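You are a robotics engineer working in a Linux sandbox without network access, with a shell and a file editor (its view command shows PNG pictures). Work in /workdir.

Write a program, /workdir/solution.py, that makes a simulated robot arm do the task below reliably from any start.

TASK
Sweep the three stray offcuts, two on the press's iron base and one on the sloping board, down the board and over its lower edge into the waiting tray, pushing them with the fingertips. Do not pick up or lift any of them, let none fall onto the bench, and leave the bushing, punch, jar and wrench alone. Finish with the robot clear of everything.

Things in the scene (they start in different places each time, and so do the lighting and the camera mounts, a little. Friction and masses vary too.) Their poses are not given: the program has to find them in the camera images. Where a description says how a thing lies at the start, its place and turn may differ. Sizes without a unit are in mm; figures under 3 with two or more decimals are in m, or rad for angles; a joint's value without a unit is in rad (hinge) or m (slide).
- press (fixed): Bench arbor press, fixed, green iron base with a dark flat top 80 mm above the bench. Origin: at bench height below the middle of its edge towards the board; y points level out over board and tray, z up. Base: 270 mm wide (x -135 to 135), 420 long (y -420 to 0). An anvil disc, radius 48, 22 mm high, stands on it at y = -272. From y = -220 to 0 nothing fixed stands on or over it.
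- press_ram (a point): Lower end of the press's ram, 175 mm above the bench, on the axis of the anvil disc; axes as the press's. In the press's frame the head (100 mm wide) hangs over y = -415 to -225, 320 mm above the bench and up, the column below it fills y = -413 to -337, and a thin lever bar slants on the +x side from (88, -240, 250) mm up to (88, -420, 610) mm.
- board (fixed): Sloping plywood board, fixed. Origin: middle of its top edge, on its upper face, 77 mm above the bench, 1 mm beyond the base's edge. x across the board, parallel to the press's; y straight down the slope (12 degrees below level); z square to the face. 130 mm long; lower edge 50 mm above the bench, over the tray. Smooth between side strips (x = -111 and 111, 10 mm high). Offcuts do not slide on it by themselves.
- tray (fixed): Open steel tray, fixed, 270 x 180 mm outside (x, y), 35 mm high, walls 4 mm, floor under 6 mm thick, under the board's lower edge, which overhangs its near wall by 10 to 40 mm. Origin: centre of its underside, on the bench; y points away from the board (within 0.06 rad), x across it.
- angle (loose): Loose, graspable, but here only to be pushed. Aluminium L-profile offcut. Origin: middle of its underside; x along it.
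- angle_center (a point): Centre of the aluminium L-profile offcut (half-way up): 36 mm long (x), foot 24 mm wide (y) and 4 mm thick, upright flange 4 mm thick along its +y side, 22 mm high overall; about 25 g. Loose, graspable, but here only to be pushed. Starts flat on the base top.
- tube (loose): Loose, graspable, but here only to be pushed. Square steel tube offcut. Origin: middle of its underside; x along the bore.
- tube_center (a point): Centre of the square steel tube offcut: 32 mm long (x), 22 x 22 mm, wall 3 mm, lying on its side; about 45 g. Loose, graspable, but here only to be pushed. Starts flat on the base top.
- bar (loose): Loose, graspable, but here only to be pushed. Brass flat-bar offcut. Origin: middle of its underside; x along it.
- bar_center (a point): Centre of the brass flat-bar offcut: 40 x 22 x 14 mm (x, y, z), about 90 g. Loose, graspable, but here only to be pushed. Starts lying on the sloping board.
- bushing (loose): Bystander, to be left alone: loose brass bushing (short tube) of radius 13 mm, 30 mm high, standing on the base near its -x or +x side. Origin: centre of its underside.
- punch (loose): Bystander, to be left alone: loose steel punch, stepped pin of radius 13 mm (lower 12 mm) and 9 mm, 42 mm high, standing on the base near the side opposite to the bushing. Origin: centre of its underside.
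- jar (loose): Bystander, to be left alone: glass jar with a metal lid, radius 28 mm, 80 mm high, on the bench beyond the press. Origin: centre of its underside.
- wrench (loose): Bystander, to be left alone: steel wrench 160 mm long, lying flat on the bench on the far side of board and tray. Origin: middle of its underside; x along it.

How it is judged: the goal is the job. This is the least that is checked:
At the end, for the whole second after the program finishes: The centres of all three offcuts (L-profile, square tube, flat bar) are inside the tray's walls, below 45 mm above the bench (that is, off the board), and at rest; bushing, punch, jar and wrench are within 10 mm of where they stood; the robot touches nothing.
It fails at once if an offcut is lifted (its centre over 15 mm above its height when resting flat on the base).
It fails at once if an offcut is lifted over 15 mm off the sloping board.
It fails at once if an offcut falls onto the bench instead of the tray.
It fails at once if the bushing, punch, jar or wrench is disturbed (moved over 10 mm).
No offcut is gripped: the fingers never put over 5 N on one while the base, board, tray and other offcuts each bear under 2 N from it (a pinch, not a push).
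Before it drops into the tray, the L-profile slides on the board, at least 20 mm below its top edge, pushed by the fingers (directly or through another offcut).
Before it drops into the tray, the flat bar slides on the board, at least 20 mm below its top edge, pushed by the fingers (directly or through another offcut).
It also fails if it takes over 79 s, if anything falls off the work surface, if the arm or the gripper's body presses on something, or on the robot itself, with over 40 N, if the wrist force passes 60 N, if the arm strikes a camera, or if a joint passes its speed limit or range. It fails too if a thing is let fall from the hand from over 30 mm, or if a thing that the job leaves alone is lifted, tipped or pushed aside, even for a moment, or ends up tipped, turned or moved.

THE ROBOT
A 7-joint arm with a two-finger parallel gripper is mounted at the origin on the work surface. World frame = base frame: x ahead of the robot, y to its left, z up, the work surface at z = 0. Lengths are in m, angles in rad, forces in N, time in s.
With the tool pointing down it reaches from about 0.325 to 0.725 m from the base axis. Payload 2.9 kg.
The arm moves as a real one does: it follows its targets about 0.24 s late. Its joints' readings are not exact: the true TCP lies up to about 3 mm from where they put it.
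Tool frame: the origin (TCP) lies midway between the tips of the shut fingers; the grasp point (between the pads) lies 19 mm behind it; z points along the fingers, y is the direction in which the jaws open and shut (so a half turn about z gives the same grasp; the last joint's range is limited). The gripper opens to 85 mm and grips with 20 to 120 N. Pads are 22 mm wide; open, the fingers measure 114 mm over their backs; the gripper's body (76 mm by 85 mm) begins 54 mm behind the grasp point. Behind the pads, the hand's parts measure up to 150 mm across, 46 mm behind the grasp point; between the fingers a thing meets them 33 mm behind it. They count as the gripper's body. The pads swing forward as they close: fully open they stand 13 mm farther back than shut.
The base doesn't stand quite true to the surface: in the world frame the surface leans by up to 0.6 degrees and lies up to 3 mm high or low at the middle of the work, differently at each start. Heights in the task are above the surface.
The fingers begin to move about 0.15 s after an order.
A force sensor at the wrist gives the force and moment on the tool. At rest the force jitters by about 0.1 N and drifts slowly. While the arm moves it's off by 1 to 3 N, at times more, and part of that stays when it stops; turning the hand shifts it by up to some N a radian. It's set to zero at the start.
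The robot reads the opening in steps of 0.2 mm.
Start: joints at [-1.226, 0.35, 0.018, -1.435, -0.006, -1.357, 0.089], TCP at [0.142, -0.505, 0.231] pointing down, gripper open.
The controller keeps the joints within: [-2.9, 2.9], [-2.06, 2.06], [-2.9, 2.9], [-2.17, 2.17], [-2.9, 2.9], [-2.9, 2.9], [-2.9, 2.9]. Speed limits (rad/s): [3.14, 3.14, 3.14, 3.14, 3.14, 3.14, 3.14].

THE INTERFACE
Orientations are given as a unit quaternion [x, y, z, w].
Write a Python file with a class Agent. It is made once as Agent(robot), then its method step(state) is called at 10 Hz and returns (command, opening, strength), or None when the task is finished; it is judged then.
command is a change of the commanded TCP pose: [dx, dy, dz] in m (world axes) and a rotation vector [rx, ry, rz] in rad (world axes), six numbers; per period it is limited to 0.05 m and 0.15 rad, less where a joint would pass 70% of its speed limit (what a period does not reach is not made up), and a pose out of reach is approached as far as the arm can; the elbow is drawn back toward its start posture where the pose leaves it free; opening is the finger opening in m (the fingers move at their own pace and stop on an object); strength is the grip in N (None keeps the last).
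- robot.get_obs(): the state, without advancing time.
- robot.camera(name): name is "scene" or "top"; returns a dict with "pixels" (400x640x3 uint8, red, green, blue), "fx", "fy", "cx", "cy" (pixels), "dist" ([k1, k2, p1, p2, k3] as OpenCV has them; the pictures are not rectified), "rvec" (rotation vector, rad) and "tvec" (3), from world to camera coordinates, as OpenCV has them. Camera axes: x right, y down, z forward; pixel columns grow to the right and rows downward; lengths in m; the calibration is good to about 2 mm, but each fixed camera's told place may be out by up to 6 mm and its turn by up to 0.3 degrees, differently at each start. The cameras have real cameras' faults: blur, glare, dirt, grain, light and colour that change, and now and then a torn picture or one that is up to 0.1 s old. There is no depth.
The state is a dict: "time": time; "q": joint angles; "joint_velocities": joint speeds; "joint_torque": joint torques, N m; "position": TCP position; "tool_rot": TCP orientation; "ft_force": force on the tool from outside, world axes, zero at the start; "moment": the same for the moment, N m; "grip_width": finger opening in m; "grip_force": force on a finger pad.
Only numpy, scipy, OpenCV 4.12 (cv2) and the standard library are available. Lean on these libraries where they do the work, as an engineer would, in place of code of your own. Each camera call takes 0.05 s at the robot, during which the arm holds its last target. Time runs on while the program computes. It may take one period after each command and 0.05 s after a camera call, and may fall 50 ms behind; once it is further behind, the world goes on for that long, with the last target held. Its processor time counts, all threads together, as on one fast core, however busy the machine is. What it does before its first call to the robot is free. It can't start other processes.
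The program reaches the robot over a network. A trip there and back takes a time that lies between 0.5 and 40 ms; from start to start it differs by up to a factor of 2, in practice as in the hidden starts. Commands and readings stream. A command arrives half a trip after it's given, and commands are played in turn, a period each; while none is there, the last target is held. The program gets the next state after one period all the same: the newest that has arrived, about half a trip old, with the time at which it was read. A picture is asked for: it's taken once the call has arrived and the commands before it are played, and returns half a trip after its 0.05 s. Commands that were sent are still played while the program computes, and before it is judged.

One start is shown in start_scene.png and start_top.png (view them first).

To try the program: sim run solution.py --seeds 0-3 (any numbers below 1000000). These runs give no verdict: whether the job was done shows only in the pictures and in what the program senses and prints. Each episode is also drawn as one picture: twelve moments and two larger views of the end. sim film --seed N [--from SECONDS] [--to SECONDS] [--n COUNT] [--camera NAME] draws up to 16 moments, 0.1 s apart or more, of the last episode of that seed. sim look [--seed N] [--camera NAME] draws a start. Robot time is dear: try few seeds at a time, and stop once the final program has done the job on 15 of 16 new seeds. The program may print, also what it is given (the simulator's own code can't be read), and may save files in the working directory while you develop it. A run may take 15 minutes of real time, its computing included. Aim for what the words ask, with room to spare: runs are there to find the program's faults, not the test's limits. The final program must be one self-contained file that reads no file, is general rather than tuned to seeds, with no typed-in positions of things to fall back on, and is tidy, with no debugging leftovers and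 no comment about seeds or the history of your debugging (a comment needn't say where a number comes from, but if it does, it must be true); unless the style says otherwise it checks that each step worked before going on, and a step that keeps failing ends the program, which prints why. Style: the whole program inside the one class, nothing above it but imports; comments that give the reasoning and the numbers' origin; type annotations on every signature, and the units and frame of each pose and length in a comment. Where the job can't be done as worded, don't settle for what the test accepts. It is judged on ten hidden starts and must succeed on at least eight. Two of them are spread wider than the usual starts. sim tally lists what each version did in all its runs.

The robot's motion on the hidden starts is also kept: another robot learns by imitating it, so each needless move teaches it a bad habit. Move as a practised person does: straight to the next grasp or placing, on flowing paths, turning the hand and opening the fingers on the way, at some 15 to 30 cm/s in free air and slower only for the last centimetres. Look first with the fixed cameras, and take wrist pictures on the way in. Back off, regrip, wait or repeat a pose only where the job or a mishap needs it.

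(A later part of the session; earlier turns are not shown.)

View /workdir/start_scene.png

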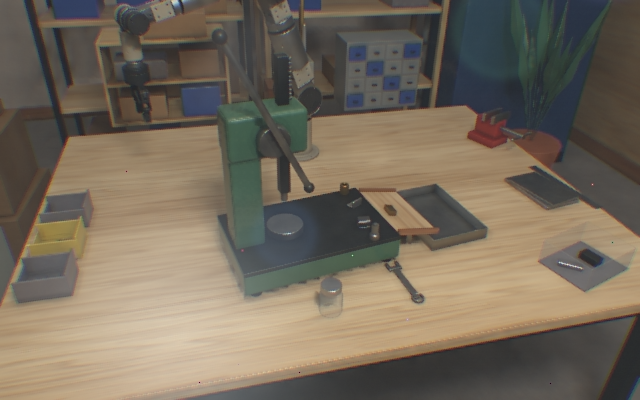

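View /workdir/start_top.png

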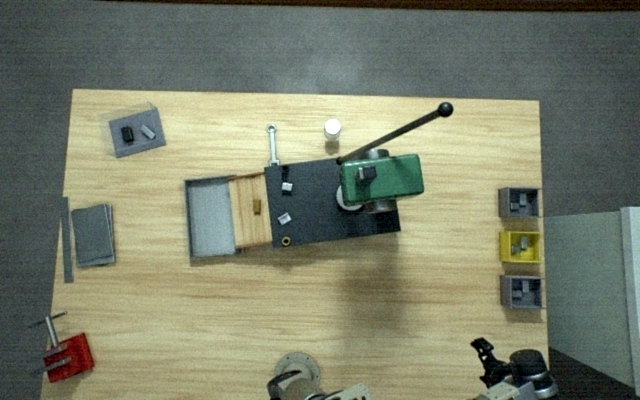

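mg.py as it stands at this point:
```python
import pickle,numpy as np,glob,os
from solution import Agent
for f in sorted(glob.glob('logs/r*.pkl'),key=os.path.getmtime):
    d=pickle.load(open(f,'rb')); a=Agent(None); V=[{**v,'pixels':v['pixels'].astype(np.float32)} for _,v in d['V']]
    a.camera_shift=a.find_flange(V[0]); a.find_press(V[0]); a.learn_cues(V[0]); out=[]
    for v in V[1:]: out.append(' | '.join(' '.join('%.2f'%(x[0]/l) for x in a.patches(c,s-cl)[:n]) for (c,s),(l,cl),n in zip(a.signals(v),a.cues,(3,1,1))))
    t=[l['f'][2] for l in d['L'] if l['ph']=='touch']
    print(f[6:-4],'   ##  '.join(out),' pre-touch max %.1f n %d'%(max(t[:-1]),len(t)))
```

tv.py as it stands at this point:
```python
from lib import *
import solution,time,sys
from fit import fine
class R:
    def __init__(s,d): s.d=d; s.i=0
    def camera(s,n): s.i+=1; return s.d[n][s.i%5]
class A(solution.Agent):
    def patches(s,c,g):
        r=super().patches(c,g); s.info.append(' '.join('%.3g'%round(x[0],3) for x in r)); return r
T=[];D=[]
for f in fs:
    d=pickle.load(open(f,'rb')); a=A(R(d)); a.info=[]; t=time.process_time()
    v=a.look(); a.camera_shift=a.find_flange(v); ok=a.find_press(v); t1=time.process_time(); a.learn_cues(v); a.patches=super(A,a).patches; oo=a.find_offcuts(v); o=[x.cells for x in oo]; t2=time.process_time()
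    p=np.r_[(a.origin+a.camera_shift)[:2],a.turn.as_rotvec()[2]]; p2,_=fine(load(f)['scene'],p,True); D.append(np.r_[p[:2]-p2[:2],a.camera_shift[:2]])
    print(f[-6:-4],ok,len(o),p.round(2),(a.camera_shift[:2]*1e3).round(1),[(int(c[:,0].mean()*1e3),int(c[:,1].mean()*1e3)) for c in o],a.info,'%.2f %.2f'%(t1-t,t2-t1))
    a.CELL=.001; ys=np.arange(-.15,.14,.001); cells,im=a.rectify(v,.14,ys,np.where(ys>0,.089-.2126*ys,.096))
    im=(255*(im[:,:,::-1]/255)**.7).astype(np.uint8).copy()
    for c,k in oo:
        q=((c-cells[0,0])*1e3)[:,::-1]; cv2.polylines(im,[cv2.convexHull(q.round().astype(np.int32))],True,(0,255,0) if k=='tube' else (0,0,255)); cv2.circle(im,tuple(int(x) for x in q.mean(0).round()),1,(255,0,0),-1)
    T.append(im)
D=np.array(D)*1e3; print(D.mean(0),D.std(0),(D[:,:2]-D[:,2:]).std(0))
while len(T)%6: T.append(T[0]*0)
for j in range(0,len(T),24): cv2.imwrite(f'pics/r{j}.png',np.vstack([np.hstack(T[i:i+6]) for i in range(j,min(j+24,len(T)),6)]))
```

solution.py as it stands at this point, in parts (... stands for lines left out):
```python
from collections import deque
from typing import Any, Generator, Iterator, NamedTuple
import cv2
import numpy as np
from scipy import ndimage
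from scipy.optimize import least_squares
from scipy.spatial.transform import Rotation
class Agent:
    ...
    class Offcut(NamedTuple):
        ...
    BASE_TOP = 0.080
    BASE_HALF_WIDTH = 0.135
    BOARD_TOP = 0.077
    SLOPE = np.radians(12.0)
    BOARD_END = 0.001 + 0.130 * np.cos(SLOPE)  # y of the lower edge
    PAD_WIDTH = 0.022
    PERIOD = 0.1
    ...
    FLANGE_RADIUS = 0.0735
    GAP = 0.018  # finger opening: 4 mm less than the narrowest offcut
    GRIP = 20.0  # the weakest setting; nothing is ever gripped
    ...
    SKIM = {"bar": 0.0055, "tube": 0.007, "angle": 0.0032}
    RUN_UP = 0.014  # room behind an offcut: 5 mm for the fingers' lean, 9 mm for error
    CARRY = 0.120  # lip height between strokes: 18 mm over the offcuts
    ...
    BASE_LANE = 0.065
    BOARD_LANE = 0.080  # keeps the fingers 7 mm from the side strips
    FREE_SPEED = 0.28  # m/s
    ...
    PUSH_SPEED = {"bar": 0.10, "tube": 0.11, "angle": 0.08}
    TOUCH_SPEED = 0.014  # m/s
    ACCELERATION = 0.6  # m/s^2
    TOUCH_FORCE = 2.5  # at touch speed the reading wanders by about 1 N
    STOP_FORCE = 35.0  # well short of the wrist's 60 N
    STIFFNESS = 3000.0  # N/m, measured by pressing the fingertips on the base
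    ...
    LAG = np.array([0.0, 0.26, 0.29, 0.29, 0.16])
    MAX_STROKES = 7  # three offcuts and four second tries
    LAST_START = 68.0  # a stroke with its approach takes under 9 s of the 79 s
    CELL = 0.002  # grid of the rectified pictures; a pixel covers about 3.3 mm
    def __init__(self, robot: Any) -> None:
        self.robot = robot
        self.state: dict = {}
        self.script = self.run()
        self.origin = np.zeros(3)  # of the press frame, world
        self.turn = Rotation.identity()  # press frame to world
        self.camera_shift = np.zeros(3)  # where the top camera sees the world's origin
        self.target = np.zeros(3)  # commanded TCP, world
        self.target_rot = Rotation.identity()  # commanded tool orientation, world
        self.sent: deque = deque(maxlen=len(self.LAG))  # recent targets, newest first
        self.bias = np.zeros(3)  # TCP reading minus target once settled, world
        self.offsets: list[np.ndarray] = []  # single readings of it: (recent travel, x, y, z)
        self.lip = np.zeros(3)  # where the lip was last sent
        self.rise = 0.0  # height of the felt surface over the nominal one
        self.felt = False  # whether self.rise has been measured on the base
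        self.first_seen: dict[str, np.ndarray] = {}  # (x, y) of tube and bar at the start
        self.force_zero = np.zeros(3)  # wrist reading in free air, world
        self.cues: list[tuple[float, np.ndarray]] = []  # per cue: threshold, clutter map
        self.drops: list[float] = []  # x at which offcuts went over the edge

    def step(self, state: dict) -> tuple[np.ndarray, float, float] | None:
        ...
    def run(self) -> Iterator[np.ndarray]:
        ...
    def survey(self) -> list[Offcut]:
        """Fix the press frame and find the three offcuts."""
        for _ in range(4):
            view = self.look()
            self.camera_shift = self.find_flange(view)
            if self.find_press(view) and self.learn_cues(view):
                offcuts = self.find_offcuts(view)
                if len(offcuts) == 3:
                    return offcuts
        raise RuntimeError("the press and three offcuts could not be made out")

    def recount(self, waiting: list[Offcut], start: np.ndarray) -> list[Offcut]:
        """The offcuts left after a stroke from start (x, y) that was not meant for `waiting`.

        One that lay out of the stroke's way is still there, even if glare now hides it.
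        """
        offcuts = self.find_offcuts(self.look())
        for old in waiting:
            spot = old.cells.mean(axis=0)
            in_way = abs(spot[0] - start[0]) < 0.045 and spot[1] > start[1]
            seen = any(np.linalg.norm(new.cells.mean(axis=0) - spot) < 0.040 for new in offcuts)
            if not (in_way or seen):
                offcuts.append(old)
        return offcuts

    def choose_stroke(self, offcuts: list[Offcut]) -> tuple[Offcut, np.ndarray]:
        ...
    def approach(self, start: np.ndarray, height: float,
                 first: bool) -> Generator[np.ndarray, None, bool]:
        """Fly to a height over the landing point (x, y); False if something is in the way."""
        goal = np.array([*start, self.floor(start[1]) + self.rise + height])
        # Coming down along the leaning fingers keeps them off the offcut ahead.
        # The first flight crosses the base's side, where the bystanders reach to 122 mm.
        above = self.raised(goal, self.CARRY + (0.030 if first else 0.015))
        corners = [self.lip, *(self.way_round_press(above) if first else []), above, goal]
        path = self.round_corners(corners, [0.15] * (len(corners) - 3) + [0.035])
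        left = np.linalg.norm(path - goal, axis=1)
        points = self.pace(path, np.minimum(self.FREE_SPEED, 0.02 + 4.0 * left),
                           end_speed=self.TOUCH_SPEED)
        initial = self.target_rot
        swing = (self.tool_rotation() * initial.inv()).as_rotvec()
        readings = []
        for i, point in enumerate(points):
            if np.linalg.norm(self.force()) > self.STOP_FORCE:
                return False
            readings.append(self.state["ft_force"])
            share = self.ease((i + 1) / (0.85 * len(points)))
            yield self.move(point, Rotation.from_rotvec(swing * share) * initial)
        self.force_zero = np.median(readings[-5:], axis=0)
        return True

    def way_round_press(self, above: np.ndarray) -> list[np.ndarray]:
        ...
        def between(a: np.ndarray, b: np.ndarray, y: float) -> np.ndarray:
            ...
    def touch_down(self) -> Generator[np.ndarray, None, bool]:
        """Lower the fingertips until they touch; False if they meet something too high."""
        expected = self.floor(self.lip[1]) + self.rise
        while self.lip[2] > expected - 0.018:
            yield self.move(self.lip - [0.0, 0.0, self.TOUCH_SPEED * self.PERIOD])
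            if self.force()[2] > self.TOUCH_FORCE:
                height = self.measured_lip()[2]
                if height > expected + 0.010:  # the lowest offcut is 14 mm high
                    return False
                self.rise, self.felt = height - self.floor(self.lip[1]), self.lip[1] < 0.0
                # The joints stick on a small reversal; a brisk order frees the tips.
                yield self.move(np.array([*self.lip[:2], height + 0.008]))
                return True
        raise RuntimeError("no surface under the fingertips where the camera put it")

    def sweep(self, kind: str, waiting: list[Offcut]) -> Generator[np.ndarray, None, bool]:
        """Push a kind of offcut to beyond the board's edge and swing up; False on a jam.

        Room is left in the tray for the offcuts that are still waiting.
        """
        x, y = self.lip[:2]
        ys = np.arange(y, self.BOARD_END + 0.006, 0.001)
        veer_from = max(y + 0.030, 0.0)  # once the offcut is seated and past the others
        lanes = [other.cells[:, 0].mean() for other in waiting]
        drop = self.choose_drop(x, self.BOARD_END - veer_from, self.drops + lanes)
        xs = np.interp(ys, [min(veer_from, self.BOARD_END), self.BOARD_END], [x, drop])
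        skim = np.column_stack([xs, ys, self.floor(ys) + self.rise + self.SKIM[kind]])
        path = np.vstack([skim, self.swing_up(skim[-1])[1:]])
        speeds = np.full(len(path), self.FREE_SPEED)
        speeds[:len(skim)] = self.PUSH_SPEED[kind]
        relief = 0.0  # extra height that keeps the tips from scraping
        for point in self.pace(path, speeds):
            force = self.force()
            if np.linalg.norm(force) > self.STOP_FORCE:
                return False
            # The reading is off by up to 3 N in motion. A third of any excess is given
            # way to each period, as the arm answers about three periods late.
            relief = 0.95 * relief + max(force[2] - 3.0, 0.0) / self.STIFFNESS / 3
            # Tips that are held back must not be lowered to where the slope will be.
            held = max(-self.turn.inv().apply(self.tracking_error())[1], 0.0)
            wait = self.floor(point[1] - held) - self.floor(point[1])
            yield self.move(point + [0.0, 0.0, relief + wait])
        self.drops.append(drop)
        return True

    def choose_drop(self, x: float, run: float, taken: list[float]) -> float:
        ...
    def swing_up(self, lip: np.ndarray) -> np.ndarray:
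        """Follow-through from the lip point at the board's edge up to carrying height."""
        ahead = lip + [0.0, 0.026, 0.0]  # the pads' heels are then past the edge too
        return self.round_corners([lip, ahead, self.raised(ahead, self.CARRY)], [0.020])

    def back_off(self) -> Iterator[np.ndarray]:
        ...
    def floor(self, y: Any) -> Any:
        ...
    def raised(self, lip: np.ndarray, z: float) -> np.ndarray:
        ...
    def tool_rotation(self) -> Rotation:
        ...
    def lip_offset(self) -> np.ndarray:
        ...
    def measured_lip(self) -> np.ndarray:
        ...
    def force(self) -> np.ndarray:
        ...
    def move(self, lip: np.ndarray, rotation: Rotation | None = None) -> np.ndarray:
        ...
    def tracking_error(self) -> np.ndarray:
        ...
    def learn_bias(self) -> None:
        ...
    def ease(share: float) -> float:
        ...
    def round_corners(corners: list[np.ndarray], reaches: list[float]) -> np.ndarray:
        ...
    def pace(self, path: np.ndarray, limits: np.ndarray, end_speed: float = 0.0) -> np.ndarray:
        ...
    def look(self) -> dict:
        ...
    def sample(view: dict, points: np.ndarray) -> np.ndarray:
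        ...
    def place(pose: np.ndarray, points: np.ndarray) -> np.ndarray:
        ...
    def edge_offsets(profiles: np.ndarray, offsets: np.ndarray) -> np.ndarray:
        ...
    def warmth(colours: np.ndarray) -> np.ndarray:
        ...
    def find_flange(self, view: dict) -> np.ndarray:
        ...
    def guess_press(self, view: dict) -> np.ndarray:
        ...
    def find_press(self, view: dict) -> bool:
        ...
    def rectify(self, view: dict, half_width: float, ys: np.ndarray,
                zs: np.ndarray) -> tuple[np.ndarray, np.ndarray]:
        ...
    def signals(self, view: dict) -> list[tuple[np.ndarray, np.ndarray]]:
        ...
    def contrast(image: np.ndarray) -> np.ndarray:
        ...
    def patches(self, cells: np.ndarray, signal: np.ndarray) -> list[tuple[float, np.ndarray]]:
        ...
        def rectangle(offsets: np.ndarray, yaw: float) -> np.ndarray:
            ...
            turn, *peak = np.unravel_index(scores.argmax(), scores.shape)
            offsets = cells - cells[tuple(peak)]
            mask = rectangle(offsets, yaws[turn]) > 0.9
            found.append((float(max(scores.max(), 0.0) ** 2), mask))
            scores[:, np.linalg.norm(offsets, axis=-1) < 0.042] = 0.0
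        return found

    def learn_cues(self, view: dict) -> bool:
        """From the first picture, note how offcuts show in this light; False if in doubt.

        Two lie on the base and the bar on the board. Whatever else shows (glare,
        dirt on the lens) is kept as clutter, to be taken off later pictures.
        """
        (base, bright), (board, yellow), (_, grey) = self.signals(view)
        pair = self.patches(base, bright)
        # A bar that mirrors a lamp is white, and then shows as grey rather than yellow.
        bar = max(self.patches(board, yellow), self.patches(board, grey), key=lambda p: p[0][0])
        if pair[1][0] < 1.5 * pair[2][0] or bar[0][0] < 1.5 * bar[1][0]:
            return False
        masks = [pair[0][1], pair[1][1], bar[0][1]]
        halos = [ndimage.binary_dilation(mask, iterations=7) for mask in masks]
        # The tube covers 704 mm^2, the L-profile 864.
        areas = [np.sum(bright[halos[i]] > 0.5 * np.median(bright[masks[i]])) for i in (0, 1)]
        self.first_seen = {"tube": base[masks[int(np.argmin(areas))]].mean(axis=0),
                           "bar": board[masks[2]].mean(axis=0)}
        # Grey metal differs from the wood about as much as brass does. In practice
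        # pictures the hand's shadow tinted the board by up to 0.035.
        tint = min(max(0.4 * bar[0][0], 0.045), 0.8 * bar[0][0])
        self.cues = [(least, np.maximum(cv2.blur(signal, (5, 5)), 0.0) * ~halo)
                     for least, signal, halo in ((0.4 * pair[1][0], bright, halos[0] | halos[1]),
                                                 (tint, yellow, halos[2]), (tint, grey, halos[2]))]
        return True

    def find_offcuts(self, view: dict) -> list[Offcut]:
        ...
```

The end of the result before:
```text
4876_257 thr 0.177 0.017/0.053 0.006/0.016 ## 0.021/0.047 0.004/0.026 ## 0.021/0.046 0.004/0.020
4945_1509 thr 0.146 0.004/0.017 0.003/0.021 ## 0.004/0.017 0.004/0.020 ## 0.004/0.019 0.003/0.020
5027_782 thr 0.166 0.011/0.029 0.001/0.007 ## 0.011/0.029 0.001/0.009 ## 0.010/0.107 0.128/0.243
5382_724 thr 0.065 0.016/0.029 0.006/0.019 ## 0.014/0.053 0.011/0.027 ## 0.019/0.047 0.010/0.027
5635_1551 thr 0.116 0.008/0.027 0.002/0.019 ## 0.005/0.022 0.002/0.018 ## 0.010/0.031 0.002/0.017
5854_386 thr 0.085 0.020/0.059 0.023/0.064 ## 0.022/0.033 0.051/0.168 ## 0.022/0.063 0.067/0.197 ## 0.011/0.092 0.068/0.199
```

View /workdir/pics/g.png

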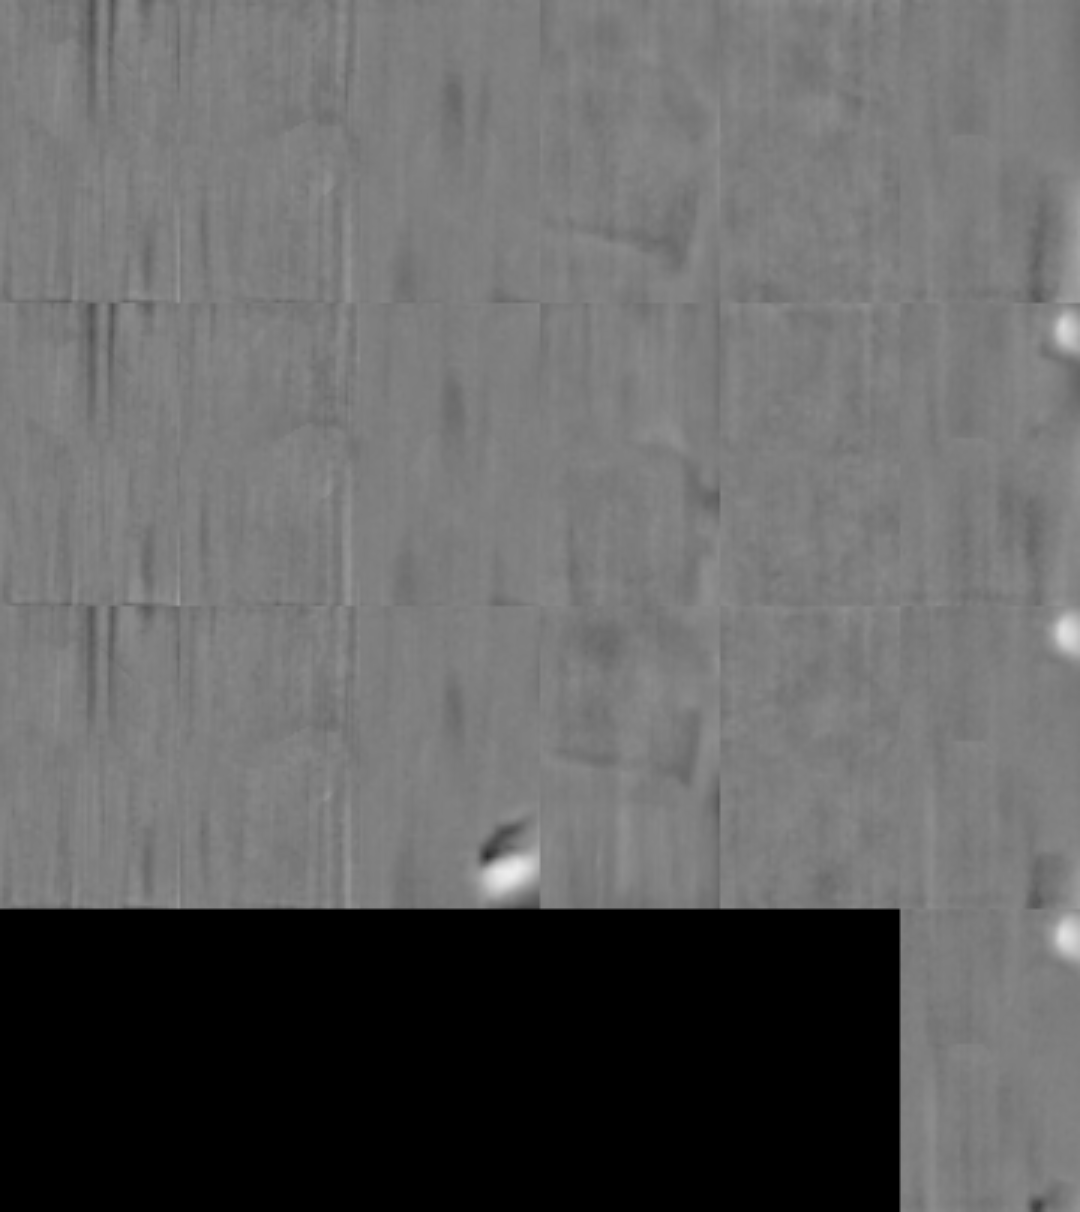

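```bash
cd /workdir; python3 - <<'E'
exec(open('ed.py').read())
between("        # Grey metal differs from","        return True\n\n    def find_offcuts",'''        # In practice pictures the hand's shadow scored up to 0.035 as yellow and 0.03 as
        # grey, and a grey offcut hanging half over the board's edge as little as 0.05.
        most = 0.8 * bar[0][0]  # under heavy glare the bar itself must still count
        cues = ((0.4 * pair[1][0], bright, halos[0] | halos[1]),
                (min(0.055, most), yellow, halos[2]), (min(0.038, most), grey, halos[2]))
        self.cues = [(least, np.maximum(cv2.blur(signal, (5, 5)), 0.0) * ~halo)
                     for least, signal, halo in cues]
''')
rep("self.BOARD_END + 0.006, 0.001","self.BOARD_END + 0.010, 0.001")
rep("[0.0, 0.026, 0.0]","[0.0, 0.022, 0.0]")
save()
E
python3 tv.py > tv.out; grep -c "True 3" tv.out; grep -v "True 3" tv.out | cut -c1-220
```

```text
60
[-1.99288792  0.02681917 -0.02832773  0.3004957 ] [8.55740844 6.04373841 3.95070321 4.26564649] [8.73555427 3.83878419]
```

```bash
cd /workdir; python3 - <<'E'
exec(open('ed.py').read())
rep('''            if self.find_press(view) and self.learn_cues(view):
                offcuts = self.find_offcuts(view)
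                if len(offcuts) == 3:
                    return offcuts
''','''            if self.find_press(view) and (offcuts := self.first_offcuts(view)):
                return offcuts
''')
rep('''    def learn_cues(self, view: dict) -> bool:
        """From the first picture, note how offcuts show in this light; False if in doubt.

        Two lie on the base and the bar on the board. Whatever else shows (glare,
        dirt on the lens) is kept as clutter, to be taken off later pictures.
''','''    def first_offcuts(self, view: dict) -> list[Offcut]:
        """The two offcuts on the base and the bar on the board; empty if any is in doubt.

        Also sets the thresholds for later pictures in this light, and keeps whatever
        else shows (glare, dirt on the lens) as clutter, to be taken off them.
''')
rep("1.5 * bar[1][0]:\n            return False","1.5 * bar[1][0]:\n            return []")
between("        self.first_seen = {","        # In practice pictures",'''        tube = int(np.argmin(areas))
        offcuts = [self.Offcut(board[masks[2]], "bar"), self.Offcut(base[masks[tube]], "tube"),
                   self.Offcut(base[masks[1 - tube]], "angle")]
        self.first_seen = {kind: cells.mean(axis=0) for cells, kind in offcuts}
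''')
rep("in cues]\n        return True","in cues]\n        return offcuts")
rep("# (x, y) of tube and bar at the start","# each kind's (x, y) at the start")
save()
E
sed -i 's/a.learn_cues(v); a.patches=super(A,a).patches; oo=a.find_offcuts(v)/oo=a.first_offcuts(v)/' tv.py; sed -i 's/learn_cues/first_offcuts/' mg.py mg2.py; python3 tv.py | grep -c "True 3"
tail -8 miss.py > mt.py; cat solution.py dev_tail.py > dev.py; (cat dev.py; echo; cat mt.py) > miss.py; rm logs/r*; sim run miss.py --seeds 1,7,4 | grep -v drawn; python3 rep.py 3; python3 mg.py; cat solution.py
```

View /workdir/pics/rep0.png

```text
60
seed 1: ran (24.55 s, 0.16 s of it while the program computed)
  peaks (forces smoothed over 0.04 s; joint_speed as a share of its limit): {'wrist_N': 11.12, 'joint_speed': 0.26}
  printed:
    t=0.0 [('bar', 24.0, 48.0), ('tube', -42.0, -74.0), ('angle', 40.0, -86.0)] start bar [24. 22.]
    t=5.6 [('angle', 40.0, -86.0), ('tube', -42.0, -76.0)] start tube [ -42. -112.]
    Stroke 2 cleared nothing; 2 still to sweep.
    t=11.9 [('angle', 40.0, -86.0), ('angle', -85.0, 115.0)] start angle [-80.  92.]
    t=15.5 [('angle', 40.0, -86.0)] start angle [  40. -122.]
    Done: base and board are clear.
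    log 5854_386 press [ 0.585 -0.039  0.   ] 0.22
seed 7: ran (27.49 s, 0.15 s of it while the program computed)
  peaks (forces smoothed over 0.04 s; joint_speed as a share of its limit): {'wrist_N': 11.02, 'joint_speed': 0.32}
  printed:
    t=0.0 [('bar', 12.0, 70.0), ('tube', -56.0, -70.0), ('angle', 54.0, -72.0)] start bar [12. 40.]
    t=5.7 [('angle', 54.0, -72.0), ('tube', -56.0, -70.0)] start tube [ -56. -102.]
    t=11.7 [('angle', 54.0, -72.0)] start angle [  54. -108.]
    Stroke 3 cleared nothing; 1 still to sweep.
    t=17.6 [('angle', 80.0, 78.0)] start angle [80. 42.]
    Stroke 4 cleared nothing; 1 still to sweep.
    t=22.1 [('angle', 76.0, 112.0)] start angle [76. 82.]
    Done: base and board are clear.
    log 5027_782 press [0.503 0.078 0.   ] 0.07
seed 4: ran (23.2 s, 0.29 s of it while the program computed)
  peaks (forces smoothed over 0.04 s; joint_speed as a share of its limit): {'wrist_N': 16.74, 'joint_speed': 0.29}
  printed:
    t=0.0 [('bar', 20.0, 52.0), ('tube', 46.0, -40.0), ('angle', -58.0, -56.0)] start bar [20. 26.]
    t=5.8 [('angle', -58.0, -54.0), ('tube', 44.0, -40.0)] start tube [ 44. -72.]
    Stroke 2 cleared nothing; 2 still to sweep.
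    t=11.4 [('angle', -58.0, -54.0), ('angle', 83.0, 112.0)] start angle [80. 86.]
    t=15.0 [('angle', -58.0, -54.0)] start angle [-58. -80.]
    Done: base and board are clear.
    log 6143_42 press [0.614 0.004 0.   ] 0.06
3 run
5854_386 3.44 1.75 0.15 | 0.38 | 0.59   ##  3.79 0.11 0.09 | 0.38 | 1.63   ##  3.81 0.11 0.09 | 0.42 | 0.56   ##  0.08 0.07 0.05 | 0.38 | 0.25  pre-touch max 4.2 n 32
6143_42 7.95 3.04 0.09 | 0.10 | 0.05   ##  7.93 0.09 0.04 | 0.07 | 3.31   ##  7.81 0.09 0.03 | 0.08 | 0.04   ##  0.06 0.05 0.04 | 0.09 | 0.09  pre-touch max 7.8 n 30
5027_782 3.89 2.56 0.02 | 0.20 | 0.01   ##  3.82 0.04 0.02 | 0.20 | 0.03   ##  0.09 0.06 0.03 | 0.35 | 4.06   ##  0.10 0.07 0.03 | 0.13 | 2.70   ##  0.10 0.07 0.03 | 0.12 | 0.12  pre-touch max 6.8 n 29
from collections import deque
from typing import Any, Generator, Iterator, NamedTuple

import cv2
import numpy as np
from scipy import ndimage
from scipy.optimize import least_squares
from scipy.spatial.transform import Rotation


class Agent:
    """Sweeps the offcuts into the tray, one stroke each, the lowest first.

    The fingers stand a little apart across the stroke, so that an offcut rests
    against both of them, or noses into the gap, and cannot slew off. The hand
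    keeps one orientation, square to the board. A stroke is: set the fingertips
    down behind an offcut, skim over base and board, swing up over the tray.
    From there the top camera sees all of base and board, which both checks
    the stroke and gives the next target.

    Lengths are in m, angles in rad, forces in N, times in s. Points are in the
    press frame (x across, y towards the tray, z up from the bench) unless
    marked "world". Paths are those of the "lip", the middle of the fingertips'
    leading edge.
    """

    class Offcut(NamedTuple):
        cells: np.ndarray  # (x, y) of the grid cells that it covers
        kind: str  # "bar", "tube" or "angle"; grey metal in doubt counts as "angle"

    # Scene and hand, from the task's description.
    BASE_TOP = 0.080
    BASE_HALF_WIDTH = 0.135
    BOARD_TOP = 0.077
    SLOPE = np.radians(12.0)
    BOARD_END = 0.001 + 0.130 * np.cos(SLOPE)  # y of the lower edge
    PAD_WIDTH = 0.022
    PERIOD = 0.1

    # Radius of the arm's mounting flange, measured in top pictures.
    FLANGE_RADIUS = 0.0735

    GAP = 0.018  # finger opening: 4 mm less than the narrowest offcut
    GRIP = 20.0  # the weakest setting; nothing is ever gripped
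    # Lip over the surface. The pads are sticky and snag on it, so they are kept off it,
    # but below the top of the 14 mm bar and of the L-profile's 4 mm foot (its flange
    # alone could slip between them). The arm runs up to 1 mm below these.
    SKIM = {"bar": 0.0055, "tube": 0.007, "angle": 0.0032}
    RUN_UP = 0.014  # room behind an offcut: 5 mm for the fingers' lean, 9 mm for error
    CARRY = 0.120  # lip height between strokes: 18 mm over the offcuts
    # Greatest |x| of a stroke. At the punch's height the fingers reach about 35 mm to each
    # side; this keeps them out of the outer 35 mm of the base, where the bystanders stand.
    BASE_LANE = 0.065
    BOARD_LANE = 0.080  # keeps the fingers 7 mm from the side strips

    FREE_SPEED = 0.28  # m/s
    # m/s: slow enough that offcuts do not run ahead; slowest where the tips are lowest.
    PUSH_SPEED = {"bar": 0.10, "tube": 0.11, "angle": 0.08}
    TOUCH_SPEED = 0.014  # m/s
    ACCELERATION = 0.6  # m/s^2
    TOUCH_FORCE = 2.5  # at touch speed the reading wanders by about 1 N
    STOP_FORCE = 35.0  # well short of the wrist's 60 N
    STIFFNESS = 3000.0  # N/m, measured by pressing the fingertips on the base
    # Share of each of the last five commands, newest first, in the TCP's reading:
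    # rounded from a fit to a recorded move. Its mean delay is the arm's lag.
    LAG = np.array([0.0, 0.26, 0.29, 0.29, 0.16])

    MAX_STROKES = 7  # three offcuts and four second tries
    LAST_START = 68.0  # a stroke with its approach takes under 9 s of the 79 s
    CELL = 0.002  # grid of the rectified pictures; a pixel covers about 3.3 mm

    def __init__(self, robot: Any) -> None:
        self.robot = robot
        self.state: dict = {}
        self.script = self.run()
        self.origin = np.zeros(3)  # of the press frame, world
        self.turn = Rotation.identity()  # press frame to world
        self.camera_shift = np.zeros(3)  # where the top camera sees the world's origin
        self.target = np.zeros(3)  # commanded TCP, world
        self.target_rot = Rotation.identity()  # commanded tool orientation, world
        self.sent: deque = deque(maxlen=len(self.LAG))  # recent targets, newest first
        self.bias = np.zeros(3)  # TCP reading minus target once settled, world
        self.offsets: list[np.ndarray] = []  # single readings of it: (recent travel, x, y, z)
        self.lip = np.zeros(3)  # where the lip was last sent
        self.rise = 0.0  # height of the felt surface over the nominal one
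        self.felt = False  # whether self.rise has been measured on the base
        self.first_seen: dict[str, np.ndarray] = {}  # each kind's (x, y) at the start
        self.force_zero = np.zeros(3)  # wrist reading in free air, world
        self.cues: list[tuple[float, np.ndarray]] = []  # per cue: threshold, clutter map
        self.drops: list[float] = []  # x at which offcuts went over the edge

    def step(self, state: dict) -> tuple[np.ndarray, float, float] | None:
        self.state = state
        try:
            command = next(self.script, None)
        except RuntimeError as reason:
            print(f"Stopped: {reason}")
            return None
        return None if command is None else (command, self.GAP, self.GRIP)

    # ------------------------------------------------------------------ the job

    def run(self) -> Iterator[np.ndarray]:
        """The whole job, as a stream of commands."""
        offcuts = self.survey()
        self.target = np.array(self.state["position"])
        self.target_rot = Rotation.from_quat(self.state["tool_rot"])
        self.sent.extend([self.target] * len(self.LAG))
        self.lip = self.measured_lip()

        missed = False
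        for stroke in range(self.MAX_STROKES):
            if self.state["time"] > self.LAST_START:
                break
            offcut, start = self.choose_stroke(offcuts)
            # The surface's height is known to about 7 mm, which does for the bar. One
            # touch behind the tube then gives it closely enough for the L-profile.
            touch = missed or not (self.felt or offcut.kind == "bar")
            height = 0.009 if touch else self.SKIM[offcut.kind]
            landed = yield from self.approach(start, height, first=stroke == 0)
            if landed and touch:
                landed = yield from self.touch_down()
            waiting = [other for other in offcuts if other is not offcut]
            if not (landed and (yield from self.sweep(offcut.kind, waiting))):
                print("The fingers met something solid; lifting off to look again.")
                yield from self.back_off()
            offcuts = self.recount(waiting, start)
            if not offcuts:
                print("Done: base and board are clear.")
                return
            missed = len(offcuts) > len(waiting)
            if missed:
                print(f"Stroke {stroke + 1} cleared nothing; {len(offcuts)} still to sweep.")
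        raise RuntimeError(f"{len(offcuts)} offcut(s) left, and out of tries or time")

    def survey(self) -> list[Offcut]:
        """Fix the press frame and find the three offcuts."""
        for _ in range(4):
            view = self.look()
            self.camera_shift = self.find_flange(view)
            if self.find_press(view) and (offcuts := self.first_offcuts(view)):
                return offcuts
        raise RuntimeError("the press and three offcuts could not be made out")

    def recount(self, waiting: list[Offcut], start: np.ndarray) -> list[Offcut]:
        """The offcuts left after a stroke from start (x, y) that was not meant for `waiting`.

        One that lay out of the stroke's way is still there, even if glare now hides it.
        """
        offcuts = self.find_offcuts(self.look())
        for old in waiting:
            spot = old.cells.mean(axis=0)
            in_way = abs(spot[0] - start[0]) < 0.045 and spot[1] > start[1]
            seen = any(np.linalg.norm(new.cells.mean(axis=0) - spot) < 0.040 for new in offcuts)
            if not (in_way or seen):
                offcuts.append(old)
        return offcuts

    def choose_stroke(self, offcuts: list[Offcut]) -> tuple[Offcut, np.ndarray]:
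        """The offcut to sweep next, and the lip's landing point (x, y).

        What lies on the board goes first, which leaves the others a clear run, then
        the tube. An offcut waits while another lies where the fingers would land.
        """
        options = []
        for offcut in offcuts:
            x, y = offcut.cells.mean(axis=0)
            rear = offcut.cells[:, 1].min()
            limit = self.BASE_LANE if rear < 0.0 else self.BOARD_LANE
            start = np.array([np.clip(x, -limit, limit), rear - self.RUN_UP])
            # The fingers' footprint: each is up to 14.5 mm thick; 4 mm spare behind.
            middle = start - [0.0, self.PAD_WIDTH / 2]
            half = np.array([self.GAP / 2 + 0.0145, self.PAD_WIDTH / 2 + 0.004])
            blocked = any((np.abs(other.cells - middle) < half).all(axis=1).any()
                          for other in offcuts if other is not offcut)
            options.append(((blocked, -max(y, 0.0), offcut.kind != "tube"), offcut, start))
        return min(options, key=lambda option: option[0])[1:]

    def approach(self, start: np.ndarray, height: float,
                 first: bool) -> Generator[np.ndarray, None, bool]:
        """Fly to a height over the landing point (x, y); False if something is in the way."""
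        goal = np.array([*start, self.floor(start[1]) + self.rise + height])
        # Coming down along the leaning fingers keeps them off the offcut ahead.
        # The first flight crosses the base's side, where the bystanders reach to 122 mm.
        above = self.raised(goal, self.CARRY + (0.030 if first else 0.015))
        corners = [self.lip, *(self.way_round_press(above) if first else []), above, goal]
        path = self.round_corners(corners, [0.15] * (len(corners) - 3) + [0.035])
        left = np.linalg.norm(path - goal, axis=1)
        points = self.pace(path, np.minimum(self.FREE_SPEED, 0.02 + 4.0 * left),
                           end_speed=self.TOUCH_SPEED)
        initial = self.target_rot
        swing = (self.tool_rotation() * initial.inv()).as_rotvec()
        readings = []
        for i, point in enumerate(points):
            if np.linalg.norm(self.force()) > self.STOP_FORCE:
                return False
            readings.append(self.state["ft_force"])
            share = self.ease((i + 1) / (0.85 * len(points)))
            yield self.move(point, Rotation.from_rotvec(swing * share) * initial)
        self.force_zero = np.median(readings[-5:], axis=0)
        return True

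    def way_round_press(self, above: np.ndarray) -> list[np.ndarray]:
        """The corners that take the first flight past the press's head to `above`."""
        # The head fills |x| < 50 mm from y = -415 to -225 mm, with a hub about 35 mm thick
        # on its side. That leaves 100 mm to the tool's axis; the hand takes 45 to 65.
        side, front, back = -0.185, -0.150, -0.440

        def between(a: np.ndarray, b: np.ndarray, y: float) -> np.ndarray:
            return a + np.clip((y - a[1]) / (b[1] - a[1]), 0.0, 1.0) * (b - a)

        corners = [between(self.lip, above, front)]
        corners[0][0] = min(corners[0][0], side)
        behind = between(self.lip, corners[0], back)
        if self.lip[1] < back and behind[0] > side + 0.025:
            corners.insert(0, np.array([side + 0.015, back, behind[2]]))
        # Near the arm's own base the hand must go higher, or the elbow folds to its limit.
        # By a fit to recorded moves, it stays clear while the TCP is 0.48 m or more from
        # a point 0.094 m below the world's origin. 0.2 m passes well over the punch.
        for corner in corners:
            radius = np.linalg.norm((self.origin + self.turn.apply(corner))[:2])
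            corner[2] = max(np.sqrt(max(0.48 ** 2 - radius ** 2, 0.0)) - 0.094, 0.200, corner[2])
        return corners

    def touch_down(self) -> Generator[np.ndarray, None, bool]:
        """Lower the fingertips until they touch; False if they meet something too high."""
        expected = self.floor(self.lip[1]) + self.rise
        while self.lip[2] > expected - 0.018:
            yield self.move(self.lip - [0.0, 0.0, self.TOUCH_SPEED * self.PERIOD])
            if self.force()[2] > self.TOUCH_FORCE:
                height = self.measured_lip()[2]
                if height > expected + 0.010:  # the lowest offcut is 14 mm high
                    return False
                self.rise, self.felt = height - self.floor(self.lip[1]), self.lip[1] < 0.0
                # The joints stick on a small reversal; a brisk order frees the tips.
< truncated lines 273-378 >
...mmand

    def tracking_error(self) -> np.ndarray:
        """TCP reading less what the recent commands should have made of it, world."""
        return self.state["position"] - self.LAG @ np.array(self.sent) - self.bias

    def learn_bias(self) -> None:
        """Learn the constant few mm by which the arm settles beside its target.

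        Fast motion, contact and joints that stick at a reversal all falsify single
        readings, hence the median over the slower half of those taken in free air.
        """
        if abs(self.force()[2]) < self.TOUCH_FORCE:
            travel = np.linalg.norm(self.sent[0] - self.sent[-1])
            self.offsets.append(np.r_[travel, self.tracking_error() + self.bias])
            offsets = np.array(self.offsets)
            self.bias = np.median(offsets[offsets[:, 0] <= np.median(offsets[:, 0]), 1:], axis=0)

    @staticmethod
    def ease(share: float) -> float:
        """A smooth step from 0 to 1."""
        share = min(share, 1.0)
        return share * share * (3.0 - 2.0 * share)

    @staticmethod
    def round_corners(corners: list[np.ndarray], reaches: list[float]) -> np.ndarray:
        """Points 1 mm apart on a polyline, each corner cut by a parabola of given reach."""
        u = np.linspace(0.0, 1.0, 30)[:, None]
        points = [corners[0]]
        for corner, after, reach in zip(corners[1:], corners[2:], reaches):
            a, b = (corner + (p - corner) * min(most, reach / (np.linalg.norm(p - corner) + 1e-9))
                    for p, most in ((points[-1], 0.95), (after, 0.7)))
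            points.extend((1 - u) ** 2 * a + 2 * u * (1 - u) * corner + u ** 2 * b)
        line = np.array([*points, corners[-1]])
        along = np.r_[0.0, np.cumsum(np.linalg.norm(np.diff(line, axis=0), axis=1))]
        marks = np.linspace(0.0, along[-1], int(along[-1] / 0.001) + 2)
        return np.column_stack([np.interp(marks, along, axis) for axis in line.T])

    def pace(self, path: np.ndarray, limits: np.ndarray, end_speed: float = 0.0) -> np.ndarray:
        """One point per period along a path, from rest, within each point's speed limit."""
        steps = np.linalg.norm(np.diff(path, axis=0), axis=1)
        gain = 2.0 * self.ACCELERATION * np.r_[0.0, np.cumsum(steps)]  # of speed squared
        squared = np.r_[0.0, limits[1:-1], end_speed] ** 2
        squared = np.minimum.accumulate(squared - gain) + gain
        squared = np.minimum.accumulate((squared + gain)[::-1])[::-1] - gain
        speeds = np.sqrt(np.maximum(squared, 0.0))
        times = np.r_[0.0, np.cumsum(2.0 * steps / (speeds[1:] + speeds[:-1]))]
        ticks = np.linspace(0.0, times[-1], int(np.ceil(times[-1] / self.PERIOD)) + 1)[1:]
        return np.column_stack([np.interp(ticks, times, axis) for axis in path.T])

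    # ------------------------------------------------------------------- vision

    def look(self) -> dict:
        """A top picture: the median of three, which drops grain and a torn frame."""
        views = [self.robot.camera("top") for _ in range(3)]
        a, b, c = (view["pixels"] for view in views)
        median = np.maximum(np.minimum(a, b), np.minimum(np.maximum(a, b), c))
        return {**views[-1], "pixels": median.astype(np.float32)}

    @staticmethod
    def sample(view: dict, points: np.ndarray) -> np.ndarray:
        """Colours (red, green, blue) at a rows x columns x 3 array of world points."""
        matrix = np.array([[view["fx"], 0, view["cx"]], [0, view["fy"], view["cy"]], [0, 0, 1]])
        uv, _ = cv2.projectPoints(points.reshape(-1, 3), np.asarray(view["rvec"]),
                                  np.asarray(view["tvec"]), matrix, np.asarray(view["dist"]))
        uv = uv.reshape(*points.shape[:2], 2).astype(np.float32)
        return cv2.remap(view["pixels"], uv, None, cv2.INTER_LINEAR,
                         borderMode=cv2.BORDER_REPLICATE)

    @staticmethod
    def place(pose: np.ndarray, points: np.ndarray) -> np.ndarray:
        """World points for points (... x 3) of a frame at the world pose (x, y, yaw)."""
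        return points @ Rotation.from_euler("z", pose[2]).as_matrix().T + [pose[0], pose[1], 0.0]

    @staticmethod
    def edge_offsets(profiles: np.ndarray, offsets: np.ndarray) -> np.ndarray:
        """For each row of profiles, taken at offsets 1 mm apart, where it rises fastest."""
        slope = ndimage.gaussian_filter1d(profiles, 1.5, axis=1, order=1)
        weight = np.maximum(slope - 0.5 * slope.max(axis=1, keepdims=True), 0.0) + 1e-9
        return weight @ offsets / weight.sum(axis=1)

    @staticmethod
    def warmth(colours: np.ndarray) -> np.ndarray:
        """Yellowness, little changed by shade: high on brass, less on wood, nil on steel."""
        return np.log((colours[..., :2].mean(axis=-1) + 10.0) / (colours[..., 2] + 10.0))

    def find_flange(self, view: dict) -> np.ndarray:
        """Where the camera sees the arm's flange, which stands at the world's origin.

        Most of the camera's place and tilt error is a plain shift of the picture,
        so this is how far off it sees everything else. Zero if the rim is unclear.
        """
        turns = np.radians(np.arange(-85.0, 61.0, 5.0))  # the part the arm does not hide
        rays = np.column_stack([np.cos(turns), np.sin(turns), 0.0 * turns])
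        offsets = np.arange(-0.016, 0.0161, 0.001)
        points = rays[:, None] * (self.FLANGE_RADIUS + offsets)[None, :, None]
        rim = self.edge_offsets(self.warmth(self.sample(view, points)), offsets)
        fit = least_squares(lambda shift: rays[:, :2] @ shift - rim, np.zeros(2),
                            loss="cauchy", f_scale=0.001)
        return np.r_[fit.x, 0.0] if np.median(np.abs(fit.fun)) < 0.0012 else np.zeros(3)

    def guess_press(self, view: dict) -> np.ndarray:
        """Rough world pose (x, y, yaw) of the press: a dark patch with three bright sides."""
        cell, size = 0.005, 201
        grid = (np.indices((size, size)).transpose(1, 2, 0) - size // 2) * cell
        middle = np.array([0.525, 0.0])  # of the arm's reach straight ahead
        plane = np.dstack([grid + middle, np.full((size, size), self.BASE_TOP)])
        light = np.log(self.sample(view, plane)[..., 0] + 10.0)
        best, pose = -1.0, np.zeros(3)
        for yaw in np.arange(-0.8, 0.81, 0.04):
            matrix = cv2.getRotationMatrix2D((size // 2, size // 2), -np.degrees(yaw), 1.0)
            turned = cv2.warpAffine(light, matrix, (size, size), borderMode=cv2.BORDER_REPLICATE)
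            # Bands 35 mm wide and 200 mm long on either side of each edge, in cells.
            front, side = cv2.blur(turned, (7, 41)), cv2.blur(turned, (39, 7))
            ahead = np.roll(front, -4, axis=1) - np.roll(front, 4, axis=1)
            across = np.roll(side, -4, axis=0) - np.roll(side, 4, axis=0)
            steps = [ahead, np.roll(across, (-27, 20), (0, 1)), -np.roll(across, (27, 20), (0, 1))]
            score = np.prod(np.maximum(steps, 0.0), axis=0)
            score[np.linalg.norm(grid, axis=2) > 0.3] = 0.0
            if score.max() > best:
                best = score.max()
                spot = grid[np.unravel_index(score.argmax(), score.shape)]
                pose = np.r_[self.place(np.r_[middle, yaw], np.r_[spot, 0.0])[:2], yaw]
        return pose

    def find_press(self, view: dict) -> bool:
        """Set the press frame from the base top's front and side edges; False if unclear."""
        edges = [([x, 0.0, self.BASE_TOP], [0, 1, 0]) for x in np.arange(-0.1, 0.101, 0.008)]
        edges += [([side * self.BASE_HALF_WIDTH, y, self.BASE_TOP], [side, 0, 0])
                  for side in (-1, 1) for y in np.arange(-0.22, -0.009, 0.008)]
        points, normals = np.array(edges).transpose(1, 0, 2)
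        offsets = np.arange(-0.014, 0.0141, 0.001)
        pose = self.guess_press(view)
        for _ in range(2):
            across = self.place(pose, points[:, None] + normals[:, None] * offsets[None, :, None])
            found = self.edge_offsets(self.sample(view, across)[..., 0], offsets)
            seen = self.place(pose, points + normals * found[:, None])
            outward = self.place(pose * [0, 0, 1], normals)
            fit = least_squares(lambda p: ((seen - self.place(p, points)) * outward).sum(axis=1),
                                pose, loss="cauchy", f_scale=0.001)
            pose = fit.x
        self.origin = np.r_[pose[:2], 0.0] - self.camera_shift
        self.turn = Rotation.from_euler("z", pose[2])
        return bool(np.median(np.abs(fit.fun)) < 0.002)

    def rectify(self, view: dict, half_width: float, ys: np.ndarray,
                zs: np.ndarray) -> tuple[np.ndarray, np.ndarray]:
        """Cell positions (x, y) and colours of a strip along y at the heights zs."""
        xs = np.arange(-half_width, half_width + self.CELL / 2, self.CELL)
        points = np.stack(np.broadcast_arrays(xs[:, None], ys, zs), axis=-1)
        world = points @ self.turn.as_matrix().T + self.origin + self.camera_shift
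        return points[..., :2], self.sample(view, world)

    def signals(self, view: dict) -> list[tuple[np.ndarray, np.ndarray]]:
        """Cell positions (x, y) and a map of what stands out there, for three cues.

        They are: brighter than the dark base; yellower than the board (brass);
        greyer than the board (steel or aluminium). Each is taken at about the
        height of the faces that show, and stays inside bystanders and strips.
        """
        ys = np.arange(-0.200, -0.003, self.CELL)
        base, colours = self.rectify(view, 0.096, ys, np.array(self.BASE_TOP + 0.016))
        bright = self.contrast(colours.mean(axis=-1))
        ys = np.arange(0.006, self.BOARD_END - 0.003, self.CELL)
        zs = self.BOARD_TOP - ys * np.tan(self.SLOPE) + 0.010
        board, colours = self.rectify(view, 0.100, ys, zs)
        tint = self.warmth(colours)
        # The grain, and the colour that bleeds in at both ends, run across the board.
        tint = self.contrast(tint - np.median(tint, axis=0))
        return [(base, bright), (board, tint), (board, -tint)]

    @staticmethod
    def contrast(image: np.ndarray) -> np.ndarray:
        """An image less its median over 78 mm, in which an offcut is a small minority."""
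        coarse = ndimage.median_filter(cv2.blur(image, (3, 3))[::3, ::3], 13, mode="mirror")
        return image - cv2.resize(coarse, image.shape[::-1])

    def patches(self, cells: np.ndarray, signal: np.ndarray) -> list[tuple[float, np.ndarray]]:
        """The three best offcut-sized rectangles: (mean signal, mask of cells), best first."""
        def rectangle(offsets: np.ndarray, yaw: float) -> np.ndarray:
            # 42 x 26 mm: the largest offcut, with a little for blur and for side faces.
            along = offsets @ [np.cos(yaw), np.sin(yaw)]
            across = offsets @ [-np.sin(yaw), np.cos(yaw)]
            inside = np.minimum(0.021 - np.abs(along), 0.013 - np.abs(across))
            return np.clip(inside / self.CELL + 0.5, 0.0, 1.0).astype(np.float32)

        window = (np.indices((25, 25)).transpose(1, 2, 0) - 12) * self.CELL
        yaws = np.radians(np.arange(0.0, 180.0, 15.0))
        kernels = [rectangle(window, yaw) for yaw in yaws]
        # The root keeps one glinting face from outweighing the rest of an offcut.
        level = np.pad(np.sign(signal) * np.sqrt(np.abs(signal)), 12)
        # An offcut that hangs over the map's end is partly let off the share it is missing.
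        valid = np.pad(np.ones_like(signal), 12)
        scores = np.array([cv2.matchTemplate(level, k, cv2.TM_CCORR)
                           / np.sqrt(cv2.matchTemplate(valid, k, cv2.TM_CCORR) * k.sum())
                           for k in kernels])
        found = []
        for _ in range(3):
            turn, *peak = np.unravel_index(scores.argmax(), scores.shape)
            offsets = cells - cells[tuple(peak)]
            mask = rectangle(offsets, yaws[turn]) > 0.9
            found.append((float(max(scores.max(), 0.0) ** 2), mask))
            scores[:, np.linalg.norm(offsets, axis=-1) < 0.042] = 0.0
        return found

    def first_offcuts(self, view: dict) -> list[Offcut]:
        """The two offcuts on the base and the bar on the board; empty if any is in doubt.

        Also sets the thresholds for later pictures in this light, and keeps whatever
        else shows (glare, dirt on the lens) as clutter, to be taken off them.
        """
        (base, bright), (board, yellow), (_, grey) = self.signals(view)
        pair = self.patches(base, bright)
        # A bar that mirrors a lamp is white, and then shows as grey rather than yellow.
        bar = max(self.patches(board, yellow), self.patches(board, grey), key=lambda p: p[0][0])
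        if pair[1][0] < 1.5 * pair[2][0] or bar[0][0] < 1.5 * bar[1][0]:
            return []
        masks = [pair[0][1], pair[1][1], bar[0][1]]
        halos = [ndimage.binary_dilation(mask, iterations=7) for mask in masks]
        # The tube covers 704 mm^2, the L-profile 864.
        areas = [np.sum(bright[halos[i]] > 0.5 * np.median(bright[masks[i]])) for i in (0, 1)]
        tube = int(np.argmin(areas))
        offcuts = [self.Offcut(board[masks[2]], "bar"), self.Offcut(base[masks[tube]], "tube"),
                   self.Offcut(base[masks[1 - tube]], "angle")]
        self.first_seen = {kind: cells.mean(axis=0) for cells, kind in offcuts}
        # In practice pictures the hand's shadow scored up to 0.035 as yellow and 0.03 as
        # grey, and a grey offcut hanging half over the board's edge as little as 0.05.
        most = 0.8 * bar[0][0]  # under heavy glare the bar itself must still count
        cues = ((0.4 * pair[1][0], bright, halos[0] | halos[1]),
                (min(0.055, most), yellow, halos[2]), (min(0.038, most), grey, halos[2]))
        self.cues = [(least, np.maximum(cv2.blur(signal, (5, 5)), 0.0) * ~halo)
                     for least, signal, halo in cues]
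        return offcuts

    def find_offcuts(self, view: dict) -> list[Offcut]:
        """The offcuts that are now on base or board."""
        found = [(strength / least, cells[mask], kind)
                 for (cells, signal), (least, clutter), kind
                 in zip(self.signals(view), self.cues, ("angle", "bar", "angle"))
                 for strength, mask in self.patches(cells, signal - clutter) if strength > least]
        offcuts: list[Agent.Offcut] = []
        for _, cells, kind in sorted(found, key=lambda entry: -entry[0]):
            spot = cells.mean(axis=0)
            # One that glints, or lies across the base's edge, shows in two cues.
            if any(np.linalg.norm(spot - other.cells.mean(axis=0)) < 0.035 for other in offcuts):
                continue
            for name, first in self.first_seen.items():
                if np.linalg.norm(spot - first) < 0.015:
                    kind = name
            offcuts.append(self.Offcut(cells, kind))
        return offcuts
```

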